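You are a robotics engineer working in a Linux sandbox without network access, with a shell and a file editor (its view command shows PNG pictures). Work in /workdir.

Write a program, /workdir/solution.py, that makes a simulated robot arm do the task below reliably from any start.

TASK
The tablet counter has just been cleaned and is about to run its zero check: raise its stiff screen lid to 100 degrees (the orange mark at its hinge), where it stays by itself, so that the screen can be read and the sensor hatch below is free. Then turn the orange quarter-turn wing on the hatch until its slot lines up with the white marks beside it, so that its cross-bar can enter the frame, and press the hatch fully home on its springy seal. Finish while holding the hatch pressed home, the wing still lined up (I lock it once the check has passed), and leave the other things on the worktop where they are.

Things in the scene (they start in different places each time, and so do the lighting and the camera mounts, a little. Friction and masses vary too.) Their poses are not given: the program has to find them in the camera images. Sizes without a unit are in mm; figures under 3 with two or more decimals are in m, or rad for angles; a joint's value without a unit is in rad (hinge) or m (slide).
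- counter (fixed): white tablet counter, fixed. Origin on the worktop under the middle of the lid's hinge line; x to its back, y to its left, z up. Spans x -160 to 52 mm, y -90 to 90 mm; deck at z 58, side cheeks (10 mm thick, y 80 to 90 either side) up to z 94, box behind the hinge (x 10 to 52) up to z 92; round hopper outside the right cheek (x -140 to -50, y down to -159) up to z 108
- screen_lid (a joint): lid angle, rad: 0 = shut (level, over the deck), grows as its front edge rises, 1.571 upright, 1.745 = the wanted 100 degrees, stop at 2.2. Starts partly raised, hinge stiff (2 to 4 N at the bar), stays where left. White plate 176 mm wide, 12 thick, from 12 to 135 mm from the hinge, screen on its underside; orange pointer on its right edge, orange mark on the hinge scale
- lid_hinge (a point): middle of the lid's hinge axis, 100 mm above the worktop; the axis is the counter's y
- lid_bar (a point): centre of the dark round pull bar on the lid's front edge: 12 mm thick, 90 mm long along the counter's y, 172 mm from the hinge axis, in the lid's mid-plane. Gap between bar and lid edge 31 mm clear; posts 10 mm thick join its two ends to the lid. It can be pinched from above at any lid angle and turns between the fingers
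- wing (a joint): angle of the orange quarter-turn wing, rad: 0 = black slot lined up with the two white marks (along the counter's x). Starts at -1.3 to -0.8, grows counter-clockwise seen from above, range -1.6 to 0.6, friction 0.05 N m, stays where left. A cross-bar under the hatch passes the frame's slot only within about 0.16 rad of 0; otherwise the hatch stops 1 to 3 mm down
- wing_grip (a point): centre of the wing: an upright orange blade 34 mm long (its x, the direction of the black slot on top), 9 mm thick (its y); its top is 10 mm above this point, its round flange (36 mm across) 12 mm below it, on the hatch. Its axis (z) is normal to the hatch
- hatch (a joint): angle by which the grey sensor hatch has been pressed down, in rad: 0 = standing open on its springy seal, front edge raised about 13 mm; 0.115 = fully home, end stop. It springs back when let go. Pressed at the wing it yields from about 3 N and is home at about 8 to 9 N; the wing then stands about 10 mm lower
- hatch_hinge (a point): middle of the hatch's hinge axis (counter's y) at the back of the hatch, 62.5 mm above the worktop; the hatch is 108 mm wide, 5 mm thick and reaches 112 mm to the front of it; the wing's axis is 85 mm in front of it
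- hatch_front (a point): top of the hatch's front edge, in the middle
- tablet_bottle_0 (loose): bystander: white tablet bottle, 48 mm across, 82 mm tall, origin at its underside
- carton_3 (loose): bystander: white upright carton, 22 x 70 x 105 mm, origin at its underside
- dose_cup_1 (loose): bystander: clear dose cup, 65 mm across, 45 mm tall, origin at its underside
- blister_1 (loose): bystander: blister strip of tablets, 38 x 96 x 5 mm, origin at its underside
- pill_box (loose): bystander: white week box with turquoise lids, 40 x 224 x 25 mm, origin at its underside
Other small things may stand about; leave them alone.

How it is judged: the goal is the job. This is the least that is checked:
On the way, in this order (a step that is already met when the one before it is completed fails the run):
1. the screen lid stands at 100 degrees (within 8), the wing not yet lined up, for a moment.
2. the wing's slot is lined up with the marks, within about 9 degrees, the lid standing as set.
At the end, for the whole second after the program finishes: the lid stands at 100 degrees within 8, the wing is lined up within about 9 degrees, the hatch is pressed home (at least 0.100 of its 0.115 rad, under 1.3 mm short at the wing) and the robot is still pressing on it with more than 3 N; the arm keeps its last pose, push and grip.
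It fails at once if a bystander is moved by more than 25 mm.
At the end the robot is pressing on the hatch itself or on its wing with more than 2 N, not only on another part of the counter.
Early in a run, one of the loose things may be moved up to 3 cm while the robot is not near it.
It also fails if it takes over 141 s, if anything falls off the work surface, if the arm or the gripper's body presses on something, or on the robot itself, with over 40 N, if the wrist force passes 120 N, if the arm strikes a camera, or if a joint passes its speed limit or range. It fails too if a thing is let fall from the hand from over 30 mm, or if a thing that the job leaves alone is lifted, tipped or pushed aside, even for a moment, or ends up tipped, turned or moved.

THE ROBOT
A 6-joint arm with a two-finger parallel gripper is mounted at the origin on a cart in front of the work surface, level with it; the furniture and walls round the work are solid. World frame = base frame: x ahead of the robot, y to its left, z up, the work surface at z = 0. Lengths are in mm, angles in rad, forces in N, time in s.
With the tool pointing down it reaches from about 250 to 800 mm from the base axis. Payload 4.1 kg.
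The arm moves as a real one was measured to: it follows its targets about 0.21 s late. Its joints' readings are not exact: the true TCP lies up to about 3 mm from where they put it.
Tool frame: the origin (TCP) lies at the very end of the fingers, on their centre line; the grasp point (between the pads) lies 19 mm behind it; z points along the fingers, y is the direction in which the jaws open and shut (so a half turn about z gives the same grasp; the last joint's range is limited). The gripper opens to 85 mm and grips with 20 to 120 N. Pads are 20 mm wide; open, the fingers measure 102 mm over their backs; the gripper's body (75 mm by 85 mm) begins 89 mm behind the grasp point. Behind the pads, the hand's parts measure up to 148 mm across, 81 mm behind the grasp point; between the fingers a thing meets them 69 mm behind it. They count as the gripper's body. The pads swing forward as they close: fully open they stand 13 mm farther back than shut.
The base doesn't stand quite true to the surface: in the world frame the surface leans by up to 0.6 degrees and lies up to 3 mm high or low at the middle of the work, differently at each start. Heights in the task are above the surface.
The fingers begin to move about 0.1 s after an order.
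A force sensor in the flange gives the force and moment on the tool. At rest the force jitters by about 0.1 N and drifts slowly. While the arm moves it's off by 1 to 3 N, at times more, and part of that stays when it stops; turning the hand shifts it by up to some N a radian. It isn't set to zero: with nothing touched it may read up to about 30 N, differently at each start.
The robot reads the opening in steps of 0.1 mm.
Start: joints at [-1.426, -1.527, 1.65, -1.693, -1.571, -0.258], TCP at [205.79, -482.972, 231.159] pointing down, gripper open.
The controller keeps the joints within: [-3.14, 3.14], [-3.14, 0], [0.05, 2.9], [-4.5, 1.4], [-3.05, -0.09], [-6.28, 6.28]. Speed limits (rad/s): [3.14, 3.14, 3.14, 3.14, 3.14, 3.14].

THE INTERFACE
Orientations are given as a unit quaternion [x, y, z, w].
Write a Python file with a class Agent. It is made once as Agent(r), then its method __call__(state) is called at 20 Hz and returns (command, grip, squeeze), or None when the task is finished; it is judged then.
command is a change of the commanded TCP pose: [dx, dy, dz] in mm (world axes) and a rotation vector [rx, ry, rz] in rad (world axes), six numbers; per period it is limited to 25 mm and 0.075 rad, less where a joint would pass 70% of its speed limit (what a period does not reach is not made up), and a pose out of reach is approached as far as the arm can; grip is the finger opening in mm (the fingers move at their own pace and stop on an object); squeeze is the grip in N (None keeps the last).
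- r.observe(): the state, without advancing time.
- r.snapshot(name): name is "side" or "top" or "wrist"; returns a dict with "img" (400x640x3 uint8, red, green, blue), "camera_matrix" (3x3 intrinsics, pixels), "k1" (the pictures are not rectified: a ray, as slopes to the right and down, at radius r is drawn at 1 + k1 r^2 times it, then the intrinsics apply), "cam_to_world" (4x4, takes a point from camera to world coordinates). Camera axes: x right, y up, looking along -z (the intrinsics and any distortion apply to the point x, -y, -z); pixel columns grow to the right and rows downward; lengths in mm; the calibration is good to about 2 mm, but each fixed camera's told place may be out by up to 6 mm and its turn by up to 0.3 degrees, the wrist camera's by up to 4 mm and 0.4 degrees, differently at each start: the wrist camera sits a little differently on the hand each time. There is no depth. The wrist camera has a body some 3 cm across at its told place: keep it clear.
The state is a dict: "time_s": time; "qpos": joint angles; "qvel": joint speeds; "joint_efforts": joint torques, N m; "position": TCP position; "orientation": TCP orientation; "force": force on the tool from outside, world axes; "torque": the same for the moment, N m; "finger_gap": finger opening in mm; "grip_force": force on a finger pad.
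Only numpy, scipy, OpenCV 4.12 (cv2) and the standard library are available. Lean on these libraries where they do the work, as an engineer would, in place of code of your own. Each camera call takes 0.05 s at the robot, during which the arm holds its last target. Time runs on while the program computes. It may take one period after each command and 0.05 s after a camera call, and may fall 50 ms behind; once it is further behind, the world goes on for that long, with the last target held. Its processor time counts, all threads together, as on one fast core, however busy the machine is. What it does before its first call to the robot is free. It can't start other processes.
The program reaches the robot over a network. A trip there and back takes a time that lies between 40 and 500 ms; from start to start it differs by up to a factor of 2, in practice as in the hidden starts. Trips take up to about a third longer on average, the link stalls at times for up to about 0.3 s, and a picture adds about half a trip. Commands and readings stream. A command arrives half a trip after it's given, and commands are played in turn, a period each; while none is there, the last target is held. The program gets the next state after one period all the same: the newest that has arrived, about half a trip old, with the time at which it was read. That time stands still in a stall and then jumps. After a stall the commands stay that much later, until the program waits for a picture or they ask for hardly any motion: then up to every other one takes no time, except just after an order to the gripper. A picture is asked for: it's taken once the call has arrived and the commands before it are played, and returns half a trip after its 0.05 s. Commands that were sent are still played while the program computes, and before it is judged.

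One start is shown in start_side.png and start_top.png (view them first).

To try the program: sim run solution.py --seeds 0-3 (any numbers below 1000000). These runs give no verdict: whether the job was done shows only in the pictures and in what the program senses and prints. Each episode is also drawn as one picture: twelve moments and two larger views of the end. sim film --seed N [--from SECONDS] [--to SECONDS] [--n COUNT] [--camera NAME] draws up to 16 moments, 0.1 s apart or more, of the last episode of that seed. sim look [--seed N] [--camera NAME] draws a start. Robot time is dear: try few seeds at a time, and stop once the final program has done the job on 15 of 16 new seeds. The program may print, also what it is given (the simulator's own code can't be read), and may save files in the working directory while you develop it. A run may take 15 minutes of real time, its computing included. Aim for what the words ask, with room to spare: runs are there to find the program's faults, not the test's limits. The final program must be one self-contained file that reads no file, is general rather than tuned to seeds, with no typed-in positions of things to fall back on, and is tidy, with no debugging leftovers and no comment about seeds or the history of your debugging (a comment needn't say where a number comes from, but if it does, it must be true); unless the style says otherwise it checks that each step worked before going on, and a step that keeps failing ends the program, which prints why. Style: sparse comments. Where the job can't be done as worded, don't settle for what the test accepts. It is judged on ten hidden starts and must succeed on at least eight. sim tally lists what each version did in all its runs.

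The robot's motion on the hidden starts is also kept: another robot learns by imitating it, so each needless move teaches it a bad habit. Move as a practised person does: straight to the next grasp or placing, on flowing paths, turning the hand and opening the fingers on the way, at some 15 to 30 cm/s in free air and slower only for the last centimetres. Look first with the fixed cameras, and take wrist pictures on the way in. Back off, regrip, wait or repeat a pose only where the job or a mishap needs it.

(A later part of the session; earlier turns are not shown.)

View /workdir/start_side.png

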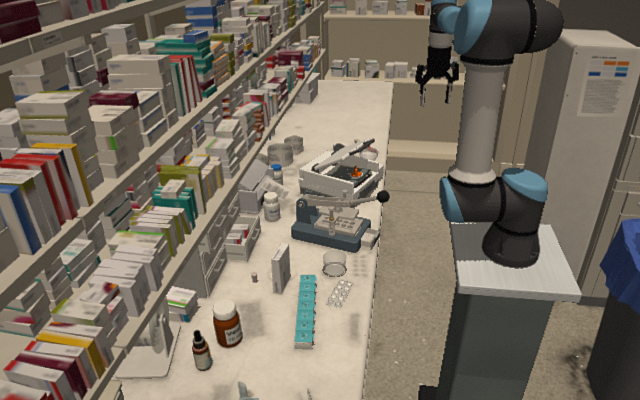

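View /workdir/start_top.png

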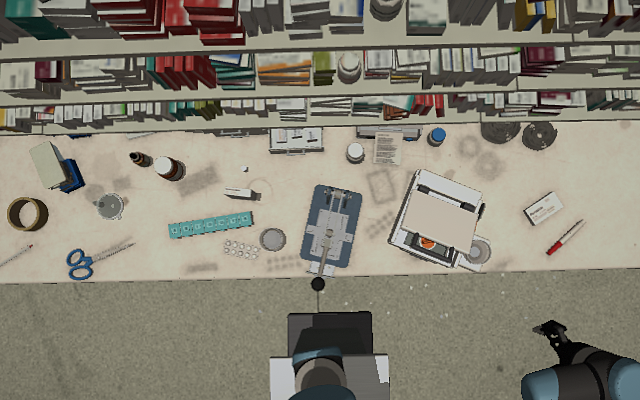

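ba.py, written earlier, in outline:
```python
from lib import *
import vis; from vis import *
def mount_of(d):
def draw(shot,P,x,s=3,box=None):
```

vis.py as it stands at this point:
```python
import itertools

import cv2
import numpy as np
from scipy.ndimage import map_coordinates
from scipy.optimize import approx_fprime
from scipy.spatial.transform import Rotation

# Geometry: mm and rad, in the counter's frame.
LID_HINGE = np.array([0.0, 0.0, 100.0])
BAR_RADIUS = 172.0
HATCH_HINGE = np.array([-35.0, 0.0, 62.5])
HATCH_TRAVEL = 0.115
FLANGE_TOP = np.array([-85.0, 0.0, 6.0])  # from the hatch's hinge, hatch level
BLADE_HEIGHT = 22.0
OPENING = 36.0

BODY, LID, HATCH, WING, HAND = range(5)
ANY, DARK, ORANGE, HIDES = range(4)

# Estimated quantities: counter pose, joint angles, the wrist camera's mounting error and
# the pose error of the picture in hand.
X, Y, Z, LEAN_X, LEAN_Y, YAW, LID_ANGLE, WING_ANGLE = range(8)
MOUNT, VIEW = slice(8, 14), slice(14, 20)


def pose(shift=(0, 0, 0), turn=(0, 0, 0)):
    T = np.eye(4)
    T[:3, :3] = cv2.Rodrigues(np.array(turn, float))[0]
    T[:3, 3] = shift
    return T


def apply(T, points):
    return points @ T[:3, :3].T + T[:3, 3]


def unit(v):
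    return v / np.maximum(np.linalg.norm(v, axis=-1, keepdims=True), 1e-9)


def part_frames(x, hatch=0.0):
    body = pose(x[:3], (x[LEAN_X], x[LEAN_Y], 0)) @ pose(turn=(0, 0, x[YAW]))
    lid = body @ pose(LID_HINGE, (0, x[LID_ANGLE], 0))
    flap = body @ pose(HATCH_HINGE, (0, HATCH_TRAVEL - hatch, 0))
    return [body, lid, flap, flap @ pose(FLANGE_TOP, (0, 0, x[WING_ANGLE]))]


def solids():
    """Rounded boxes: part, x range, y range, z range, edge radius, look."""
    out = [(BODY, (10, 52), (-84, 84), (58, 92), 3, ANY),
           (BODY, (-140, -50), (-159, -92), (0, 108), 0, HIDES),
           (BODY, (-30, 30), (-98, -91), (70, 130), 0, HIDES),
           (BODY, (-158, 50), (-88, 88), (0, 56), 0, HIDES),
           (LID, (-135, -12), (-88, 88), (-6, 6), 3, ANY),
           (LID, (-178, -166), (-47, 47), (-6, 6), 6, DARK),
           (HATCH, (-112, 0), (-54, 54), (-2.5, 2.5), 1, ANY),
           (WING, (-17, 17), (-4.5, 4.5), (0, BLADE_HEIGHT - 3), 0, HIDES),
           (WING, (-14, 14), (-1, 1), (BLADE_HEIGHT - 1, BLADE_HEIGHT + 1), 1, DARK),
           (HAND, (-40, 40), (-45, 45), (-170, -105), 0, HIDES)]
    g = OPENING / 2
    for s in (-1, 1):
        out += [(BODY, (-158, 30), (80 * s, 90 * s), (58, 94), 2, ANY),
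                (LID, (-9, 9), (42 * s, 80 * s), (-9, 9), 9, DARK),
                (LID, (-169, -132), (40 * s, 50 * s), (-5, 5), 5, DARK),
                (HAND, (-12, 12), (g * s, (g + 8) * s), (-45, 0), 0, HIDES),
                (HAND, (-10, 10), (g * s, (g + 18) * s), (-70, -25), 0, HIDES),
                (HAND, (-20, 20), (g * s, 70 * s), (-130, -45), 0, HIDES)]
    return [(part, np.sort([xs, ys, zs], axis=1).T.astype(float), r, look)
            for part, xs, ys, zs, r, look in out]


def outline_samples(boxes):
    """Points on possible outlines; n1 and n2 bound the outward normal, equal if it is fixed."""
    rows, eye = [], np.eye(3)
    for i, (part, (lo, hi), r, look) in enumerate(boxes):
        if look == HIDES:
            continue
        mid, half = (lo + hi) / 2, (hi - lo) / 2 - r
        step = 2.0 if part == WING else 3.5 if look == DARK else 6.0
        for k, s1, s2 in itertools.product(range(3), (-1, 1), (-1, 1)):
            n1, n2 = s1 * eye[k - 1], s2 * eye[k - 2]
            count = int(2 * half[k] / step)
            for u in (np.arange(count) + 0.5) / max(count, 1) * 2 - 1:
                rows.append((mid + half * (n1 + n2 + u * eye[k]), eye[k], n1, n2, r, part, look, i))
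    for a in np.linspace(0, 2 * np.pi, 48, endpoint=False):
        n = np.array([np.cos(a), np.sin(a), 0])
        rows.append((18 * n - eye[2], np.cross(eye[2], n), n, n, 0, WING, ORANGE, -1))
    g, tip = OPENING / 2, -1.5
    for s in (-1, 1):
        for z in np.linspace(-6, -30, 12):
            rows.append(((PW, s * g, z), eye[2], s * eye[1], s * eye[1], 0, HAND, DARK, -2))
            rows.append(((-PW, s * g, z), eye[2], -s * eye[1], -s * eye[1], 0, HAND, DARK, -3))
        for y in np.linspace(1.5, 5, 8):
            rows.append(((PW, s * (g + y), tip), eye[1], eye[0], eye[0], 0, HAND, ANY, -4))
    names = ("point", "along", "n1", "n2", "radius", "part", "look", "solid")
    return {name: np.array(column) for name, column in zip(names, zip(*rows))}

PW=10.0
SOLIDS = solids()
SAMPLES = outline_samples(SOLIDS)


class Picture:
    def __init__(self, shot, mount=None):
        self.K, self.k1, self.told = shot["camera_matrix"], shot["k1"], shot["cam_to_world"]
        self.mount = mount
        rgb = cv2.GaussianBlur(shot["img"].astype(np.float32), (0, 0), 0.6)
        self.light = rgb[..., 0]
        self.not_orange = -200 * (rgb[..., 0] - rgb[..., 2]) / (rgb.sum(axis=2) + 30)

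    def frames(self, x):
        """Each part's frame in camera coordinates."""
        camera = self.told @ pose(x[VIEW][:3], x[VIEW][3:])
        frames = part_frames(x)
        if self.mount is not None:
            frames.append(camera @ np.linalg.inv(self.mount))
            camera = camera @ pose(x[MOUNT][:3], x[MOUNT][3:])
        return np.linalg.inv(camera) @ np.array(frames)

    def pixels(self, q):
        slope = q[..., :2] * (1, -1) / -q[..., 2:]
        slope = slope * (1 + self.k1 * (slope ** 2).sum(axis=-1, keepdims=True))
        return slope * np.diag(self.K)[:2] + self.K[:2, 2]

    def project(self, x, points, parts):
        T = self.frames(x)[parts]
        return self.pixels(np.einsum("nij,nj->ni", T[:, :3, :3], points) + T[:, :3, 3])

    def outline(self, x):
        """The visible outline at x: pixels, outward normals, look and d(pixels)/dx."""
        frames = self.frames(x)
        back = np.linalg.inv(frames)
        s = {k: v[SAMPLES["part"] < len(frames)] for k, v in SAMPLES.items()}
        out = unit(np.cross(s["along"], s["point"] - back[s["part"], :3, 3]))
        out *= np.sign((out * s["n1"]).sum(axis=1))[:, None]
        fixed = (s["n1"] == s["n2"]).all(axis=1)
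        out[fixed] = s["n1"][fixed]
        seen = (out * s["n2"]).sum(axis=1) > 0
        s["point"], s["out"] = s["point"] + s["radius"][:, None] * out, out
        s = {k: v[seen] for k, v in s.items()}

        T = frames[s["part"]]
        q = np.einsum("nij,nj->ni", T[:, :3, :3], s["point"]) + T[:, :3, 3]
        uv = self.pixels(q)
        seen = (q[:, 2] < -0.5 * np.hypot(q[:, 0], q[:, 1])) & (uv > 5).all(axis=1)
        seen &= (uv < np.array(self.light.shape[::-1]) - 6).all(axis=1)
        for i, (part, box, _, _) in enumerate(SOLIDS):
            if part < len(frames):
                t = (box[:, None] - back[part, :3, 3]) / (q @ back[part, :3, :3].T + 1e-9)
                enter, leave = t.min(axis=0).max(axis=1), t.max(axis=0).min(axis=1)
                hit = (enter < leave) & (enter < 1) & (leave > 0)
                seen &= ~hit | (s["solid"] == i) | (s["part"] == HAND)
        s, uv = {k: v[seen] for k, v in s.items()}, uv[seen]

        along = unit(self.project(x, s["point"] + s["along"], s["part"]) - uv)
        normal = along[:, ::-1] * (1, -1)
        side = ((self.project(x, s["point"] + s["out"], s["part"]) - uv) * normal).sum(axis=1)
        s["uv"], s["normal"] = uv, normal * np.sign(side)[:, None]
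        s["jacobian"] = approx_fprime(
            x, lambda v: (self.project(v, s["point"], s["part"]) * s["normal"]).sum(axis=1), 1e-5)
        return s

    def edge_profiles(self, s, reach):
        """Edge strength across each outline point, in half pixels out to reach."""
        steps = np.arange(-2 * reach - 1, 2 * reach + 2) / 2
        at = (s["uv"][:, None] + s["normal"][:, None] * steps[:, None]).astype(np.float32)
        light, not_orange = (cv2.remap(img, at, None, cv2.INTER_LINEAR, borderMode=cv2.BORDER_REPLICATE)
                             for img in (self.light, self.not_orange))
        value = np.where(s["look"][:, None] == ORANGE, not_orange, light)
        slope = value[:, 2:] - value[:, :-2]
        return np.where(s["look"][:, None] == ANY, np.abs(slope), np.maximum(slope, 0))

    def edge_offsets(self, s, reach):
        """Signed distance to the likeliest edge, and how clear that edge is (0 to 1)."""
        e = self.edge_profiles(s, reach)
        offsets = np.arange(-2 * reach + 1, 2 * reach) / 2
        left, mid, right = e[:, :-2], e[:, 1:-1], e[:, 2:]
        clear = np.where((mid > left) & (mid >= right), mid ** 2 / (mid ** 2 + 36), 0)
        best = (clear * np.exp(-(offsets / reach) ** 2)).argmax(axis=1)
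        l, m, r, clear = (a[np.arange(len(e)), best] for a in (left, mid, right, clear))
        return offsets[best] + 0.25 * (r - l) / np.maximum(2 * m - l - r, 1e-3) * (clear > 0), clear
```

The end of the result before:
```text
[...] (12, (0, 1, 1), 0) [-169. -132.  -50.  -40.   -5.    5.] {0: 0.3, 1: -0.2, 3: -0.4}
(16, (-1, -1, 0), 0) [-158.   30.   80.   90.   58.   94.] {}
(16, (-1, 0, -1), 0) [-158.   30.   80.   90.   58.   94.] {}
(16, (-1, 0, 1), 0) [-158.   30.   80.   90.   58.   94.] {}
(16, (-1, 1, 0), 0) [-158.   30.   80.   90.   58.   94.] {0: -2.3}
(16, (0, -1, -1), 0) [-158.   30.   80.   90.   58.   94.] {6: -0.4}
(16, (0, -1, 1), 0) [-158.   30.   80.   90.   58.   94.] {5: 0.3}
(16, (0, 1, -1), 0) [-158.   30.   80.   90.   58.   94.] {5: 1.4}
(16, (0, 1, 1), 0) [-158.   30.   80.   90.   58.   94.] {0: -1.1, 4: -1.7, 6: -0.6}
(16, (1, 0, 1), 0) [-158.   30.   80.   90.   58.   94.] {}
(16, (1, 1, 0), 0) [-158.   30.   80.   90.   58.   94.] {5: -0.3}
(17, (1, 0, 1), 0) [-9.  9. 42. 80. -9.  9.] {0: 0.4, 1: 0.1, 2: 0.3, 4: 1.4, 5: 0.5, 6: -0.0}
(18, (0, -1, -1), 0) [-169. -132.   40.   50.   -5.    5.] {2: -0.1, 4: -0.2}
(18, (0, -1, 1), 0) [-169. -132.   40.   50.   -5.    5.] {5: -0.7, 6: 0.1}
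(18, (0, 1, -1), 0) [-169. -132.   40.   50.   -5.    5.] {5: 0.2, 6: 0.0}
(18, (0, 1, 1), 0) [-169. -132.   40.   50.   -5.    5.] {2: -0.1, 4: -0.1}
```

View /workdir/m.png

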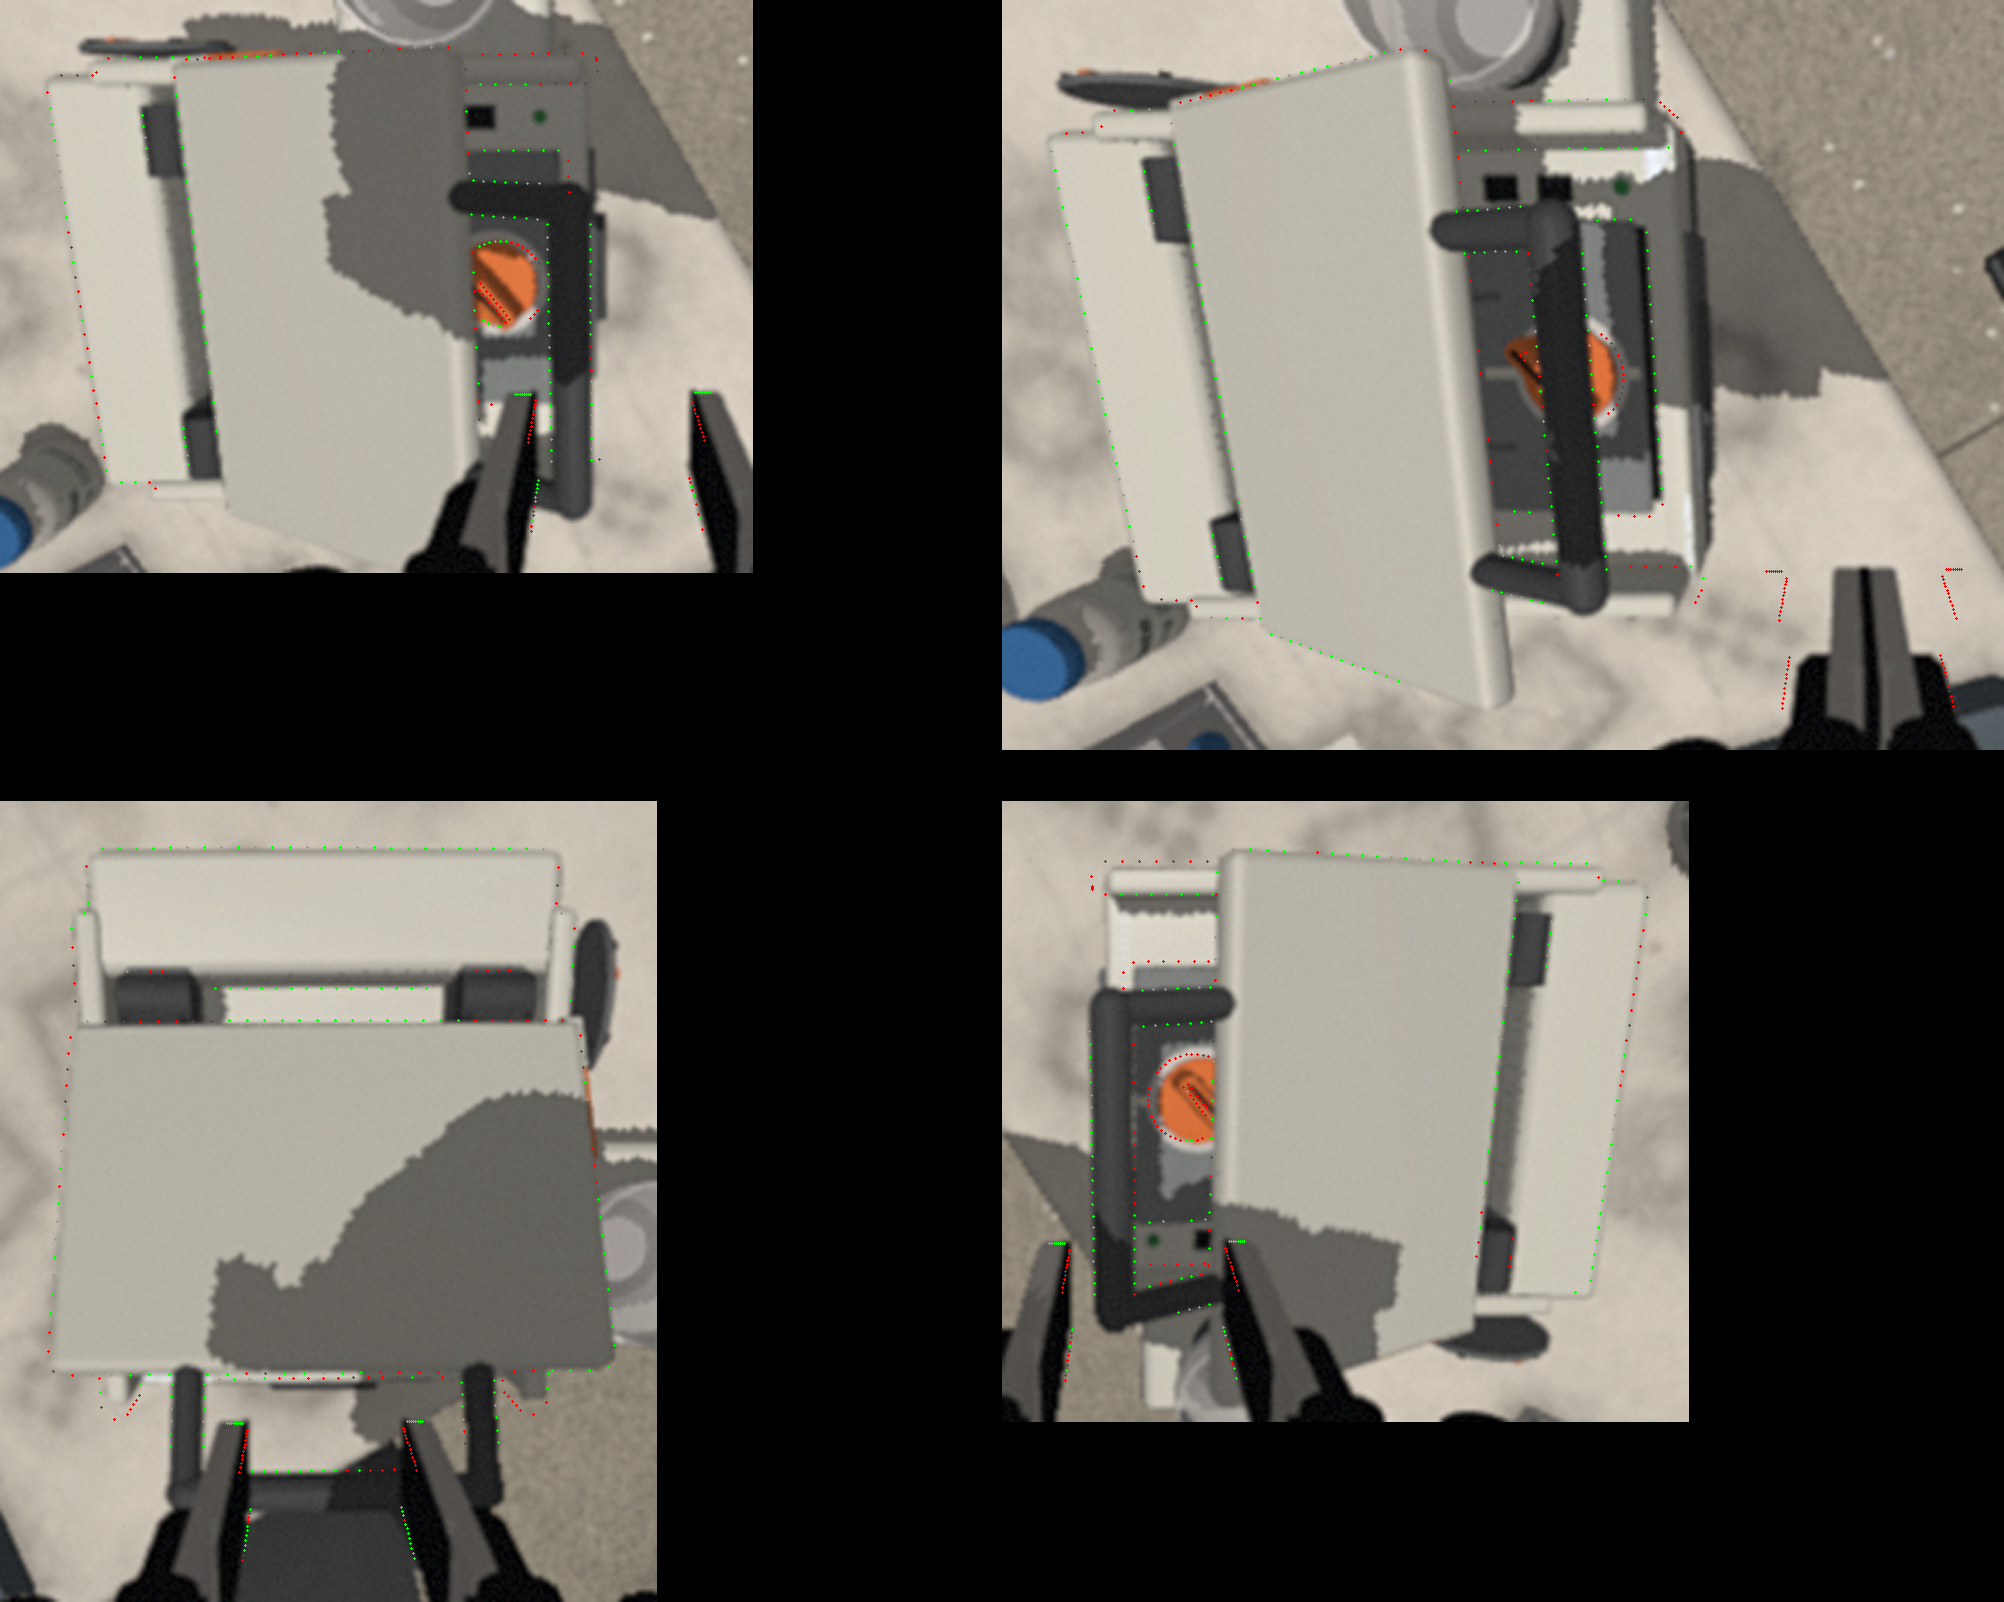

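```bash
cd /workdir; python3 - <<'E'
s=open('vis.py').read()
s=s.replace("[-35.0, 0.0, 62.5]","[-32.0, 0.0, 62.5]").replace("(-158, 30), (80","(-153, 30), (80").replace("(-9, 9), (42 * s, 80 * s), (-9, 9), 9","(-9.5, 9.5), (40 * s, 82 * s), (-9.5, 9.5), 9.5")
s=s.replace("rows.append(((PW, s * g, z)","rows.append(((PW, s * (g + 1.3), z)").replace("((-PW, s * g, z)","((-PW, s * (g + 0.5), z)").replace("np.linspace(1.5, 5, 8)","np.linspace(2.5, 5.5, 8)")
s=s.replace("from scipy.ndimage import map_coordinates\n","")
s+='''

def counter_candidates(top):
    """Likely (x, y, yaw), best first: two dark knuckles with a plain plate before them."""
    cell = 4.0
    xs, ys = np.arange(0, 1000, cell), np.arange(-900, 900, cell)
    gx, gy = np.meshgrid(xs, ys)
    plane = np.dstack([gx, gy, np.full_like(gx, LID_HINGE[2])])
    uv = top.pixels(apply(np.linalg.inv(top.told), plane)).astype(np.float32)
    flat = cv2.remap(np.log(top.light + 10), uv, None, cv2.INTER_LINEAR, borderMode=cv2.BORDER_REPLICATE)
    dark = cv2.blur(cv2.morphologyEx(flat, cv2.MORPH_BLACKHAT, np.ones((11, 11))), (3, 3))
    rough = cv2.blur(np.hypot(*np.gradient(flat)), (9, 9))
    ix, iy = (a.ravel() for a in np.nonzero(np.abs(np.hypot(gx, gy) - 575) < 275)[::-1])
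    best, best_yaw = np.full(gx.shape, -9.0), np.zeros(gx.shape)
    for yaw in np.radians(np.arange(-90, 91, 5)):
        def at(img, x, y):
            dx, dy = np.round(pose(turn=(0, 0, yaw))[:2, :2] @ (x, y) / cell).astype(int)
            return np.roll(img, (-dy, -dx), axis=(0, 1))
        score = np.minimum(at(dark, 0, 61), at(dark, 0, -61)).clip(0, 0.8)
        score -= 3 * (at(rough, -55, 45) + at(rough, -55, 0) + at(rough, -55, -45))
        best_yaw[score > best] = yaw
        best = np.maximum(best, score)
    best[np.abs(np.hypot(gx, gy) - 575) > 275] = -9
    for _ in range(6):
        i = np.unravel_index(best.argmax(), best.shape)
        yield gx[i], gy[i], best_yaw[i]
        best[np.hypot(gx - gx[i], gy - gy[i]) < 30] = -9


class Estimate:
    """The scene's state and its covariance, refined picture by picture."""

    def __init__(self, x, y, yaw, lid):
        self.x = np.zeros(20)
        self.x[[X, Y, YAW, LID_ANGLE, WING_ANGLE]] = x, y, yaw, lid, -1.05
        self.cov = np.diag(np.r_[20, 20, 2.5, 0.005, 0.005, 0.2, 0.3, 0.2,
                                 [2.5] * 3, [0.005] * 3, np.ones(6)] ** 2)

    def forget(self, index, value, sigma):
        self.x[index] = value
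        self.cov[index, :] = self.cov[:, index] = 0
        self.cov[index, index] = sigma ** 2

    def search(self, picture, x, spans, parts):
        """Best x on a grid of changes {index: (half range, count)}, and its edge score."""
        s = picture.outline(x)
        s = {k: v[np.isin(s["part"], parts)] for k, v in s.items()}
        if len(s["uv"]) < 8:
            return x, 0.0
        grid = np.array(list(itertools.product(*(np.linspace(-h, h, n) for h, n in spans.values()))))
        shift = grid @ s["jacobian"][:, list(spans)].T
        reach = int(np.abs(shift).max()) + 1
        e = picture.edge_profiles(s, reach)
        e = cv2.blur(e / (e + 15), (3, 1))
        score = e[np.arange(len(e)), np.rint(2 * (shift + reach)).astype(int)].mean(axis=1)
        x = x.copy()
        x[list(spans)] += grid[score.argmax()]
        return x, score.max()

    def update(self, picture, searches, parts):
        """Fit the parts' outlines to a picture; returns each part's share of matched points."""
        loose = (1.0, 0.002) if picture.mount is not None else (3.5, 0.003)
        for i, sigma in zip(range(VIEW.start, VIEW.stop), np.repeat(loose, 3)):
            self.forget(i, 0, sigma)
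        x = self.x
        for spans, moved in searches:
            x = self.search(picture, x, spans, moved)[0]
        prior = np.linalg.inv(self.cov)
        for reach in (4, 3, 2, 2):
            s = picture.outline(x)
            offset, clear = picture.edge_offsets(s, reach)
            weight = clear * np.isin(s["part"], parts) * np.where(s["look"] == ANY, 0.3, 1.0)
            J, step = s["jacobian"], np.zeros(len(x))
            for _ in range(3):
                w = weight / (1 + (3 * (offset - J @ step) / reach) ** 2)
                information = prior + J.T @ (w[:, None] * J)
                step = np.linalg.solve(information, prior @ (self.x - x) + J.T @ (w * offset))
            x = x + step
        self.x, self.cov = x, np.linalg.inv(information)
        good = (np.abs(offset - J @ step) < 1.0) & (clear > 0.3)
        return {p: good[s["part"] == p].sum() / max((s["part"] == p).sum(), 10) for p in parts}


def find_counter(top):
    for x, y, yaw in counter_candidates(top):
        spans = {X: (8, 7), Y: (8, 7), YAW: (0.08, 7), LID_ANGLE: (0.15, 9)}
        tries = [Estimate(x, y, yaw, lid) for lid in (0.25, 0.55, 0.85)]
        tries = [(*e.search(top, e.x, spans, (BODY, LID)), e) for e in tries]
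        x, sc, estimate = max(tries, key=lambda t: t[1])
        estimate.x = x
        match = estimate.update(top, [], (BODY, LID))
        yield estimate, match, sc
'''
open('vis.py','w').write(s)
E
for s in $(seq 4 24); do sim look --seed $s --camera top; done >/dev/null
cat > t1.py <<'E'
from ba import *
import time
D=pickle.load(open('d/p0.pkl','rb'))
ims=[]
for i in [0,1,3,5]+list(range(8,29)):
    sh=dict(D['top'])
    if i:
        try: sh['img']=cv2.imread(f'pics/look_{i}.png')[:,:,::-1].copy()
        except: continue
    t=time.process_time();P=Picture(sh);g=find_counter(P);e,m,sc=next(g);t=time.process_time()-t
    print(i,e.x[:2],np.degrees(e.x[5:7]),np.round([*m.values(),sc,t],2),[np.round([m[LID],sc],2) for _,m,sc in itertools.islice(g,3)])
    ims.append(draw(sh,P,e.x,3))
cv2.imwrite('m.png',tile(ims,5))
E
ls pics; python3 t1.py
```

View /workdir/m.png

```text
film_2_0.png
look_1.png
look_10.png
look_11.png
look_12.png
look_13.png
look_14.png
look_15.png
look_16.png
look_17.png
look_18.png
look_19.png
look_2.png
look_20.png
look_21.png
look_22.png
look_23.png
look_24.png
look_25.png
look_26.png
look_27.png
look_28.png
look_3.png
look_4.png
look_5.png
look_6.png
look_7.png
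look_8.png
look_9.png
0 [ 561.62 -343.02] [-31.56  28.7 ] [0.9  0.89 0.55 0.55] [array([0.24, 0.18]), array([0.26, 0.25]), array([0.25, 0.18])]
1 [ 586.08 -244.32] [-11.48  20.26] [0.74 0.87 0.53 0.57] [array([0.17, 0.17]), array([0.54, 0.24]), array([0.42, 0.27])]
3 [ 567.39 -317.81] [-27.52  27.88] [0.85 0.94 0.57 0.53] [array([0.41, 0.31]), array([0.32, 0.26]), array([0.23, 0.17])]
5 [ 551.6  -332.82] [-18.93  21.19] [0.88 0.9  0.56 0.68] [array([0.24, 0.16]), array([0.24, 0.18]), array([0.35, 0.31])]
8 [ 575.94 -292.25] [-28.64  27.11] [0.82 0.94 0.53 0.4 ] [array([0.19, 0.14]), array([0.24, 0.21]), array([0.27, 0.15])]
9 [ 584.1  -258.66] [-24.39  22.68] [0.9  0.83 0.52 0.52] [array([0.2 , 0.13]), array([0.18, 0.12]), array([0.26, 0.17])]
10 [685.05 438.83] [-31.5   25.21] [0.09 0.25 0.13 0.52] [array([0.24, 0.18]), array([0.83, 0.48]), array([0.44, 0.17])]
11 [ 586.91 -237.97] [-25.3   21.56] [0.83 0.8  0.5  0.51] [array([0.21, 0.14]), array([0.38, 0.25]), array([0.34, 0.21])]
12 [ 553.82 -235.65] [-13.72  32.81] [0.88 0.88 0.53 0.49] [array([0.17, 0.13]), array([0.32, 0.17]), array([0.13, 0.12])]
13 [ 586.15 -332.95] [-16.26  29.81] [0.89 0.87 0.53 0.52] [array([0.23, 0.15]), array([0.28, 0.23]), array([0.22, 0.13])]
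14 [ 603.14 -307.94] [-27.74  27.96] [0.6  0.8  0.49 0.62] [array([0.28, 0.25]), array([0.3 , 0.16]), array([0.43, 0.23])]
15 [ 519.16 -302.16] [-29.81  21.75] [0.8  0.76 0.47 0.59] [array([0.34, 0.19]), array([0.38, 0.29]), array([0.39, 0.28])]
16 [ 540.23 -242.67] [-29.67  19.21] [0.8  0.76 0.49 0.56] [array([0.22, 0.14]), array([0.21, 0.2 ]), array([0.38, 0.26])]
17 [ 606.89 -270.49] [-25.11  17.23] [0.7  0.93 0.57 0.48] [array([0.21, 0.15]), array([0.21, 0.18]), array([0.39, 0.29])]
18 [ 577.95 -320.36] [-13.24  27.39] [0.72 0.94 0.53 0.52] [array([0.25, 0.18]), array([0.83, 0.28]), array([0.29, 0.19])]
19 [663.08 437.23] [-33.11  23.18] [0.08 0.2  0.15 0.49] [array([0.92, 0.51]), array([0.21, 0.18]), array([0.31, 0.26])]
20 [ 575.89 -311.18] [-24.82  28.39] [0.64 0.81 0.47 0.52] [array([0.23, 0.14]), array([0.2 , 0.19]), array([0.3 , 0.26])]
21 [ 603.88 -346.76] [-23.53  20.83] [0.83 0.83 0.43 0.54] [array([0.22, 0.13]), array([0.24, 0.21]), array([0.74, 0.28])]
22 [ 561.15 -280.86] [-29.16  32.31] [0.94 0.82 0.52 0.5 ] [array([0.23, 0.17]), array([0.21, 0.18]), array([0.25, 0.17])]
23 [ 561.63 -246.7 ] [-29.43  21.62] [0.76 0.76 0.46 0.54] [array([0.26, 0.14]), array([0.17, 0.17]), array([0.48, 0.2 ])]
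24 [ 558.59 -284.2 ] [-17.85  24.93] [0.79 0.77 0.39 0.55] [array([0.29, 0.16]), array([0.27, 0.16]), array([0.3 , 0.15])]
25 [ 552.24 -275.85] [-31.15  17.44] [0.88 0.69 0.44 0.63] [array([0.19, 0.16]), array([0.22, 0.14]), array([0.51, 0.28])]
26 [ 534.07 -324.07] [-18.77  26.91] [0.77 0.73 0.49 0.38] [array([0.2 , 0.14]), array([0.23, 0.23]), array([0.29, 0.15])]
27 [ 574.12 -263.11] [-29.99  30.06] [0.69 0.79 0.49 0.62] [array([0.25, 0.17]), array([0.32, 0.24]), array([0.51, 0.18])]
28 [765.64 228.65] [0.19 6.24] [0.3  0.34 0.25 0.6 ] [array([0.18, 0.13]), array([0.25, 0.19]), array([0.14, 0.13])]
```

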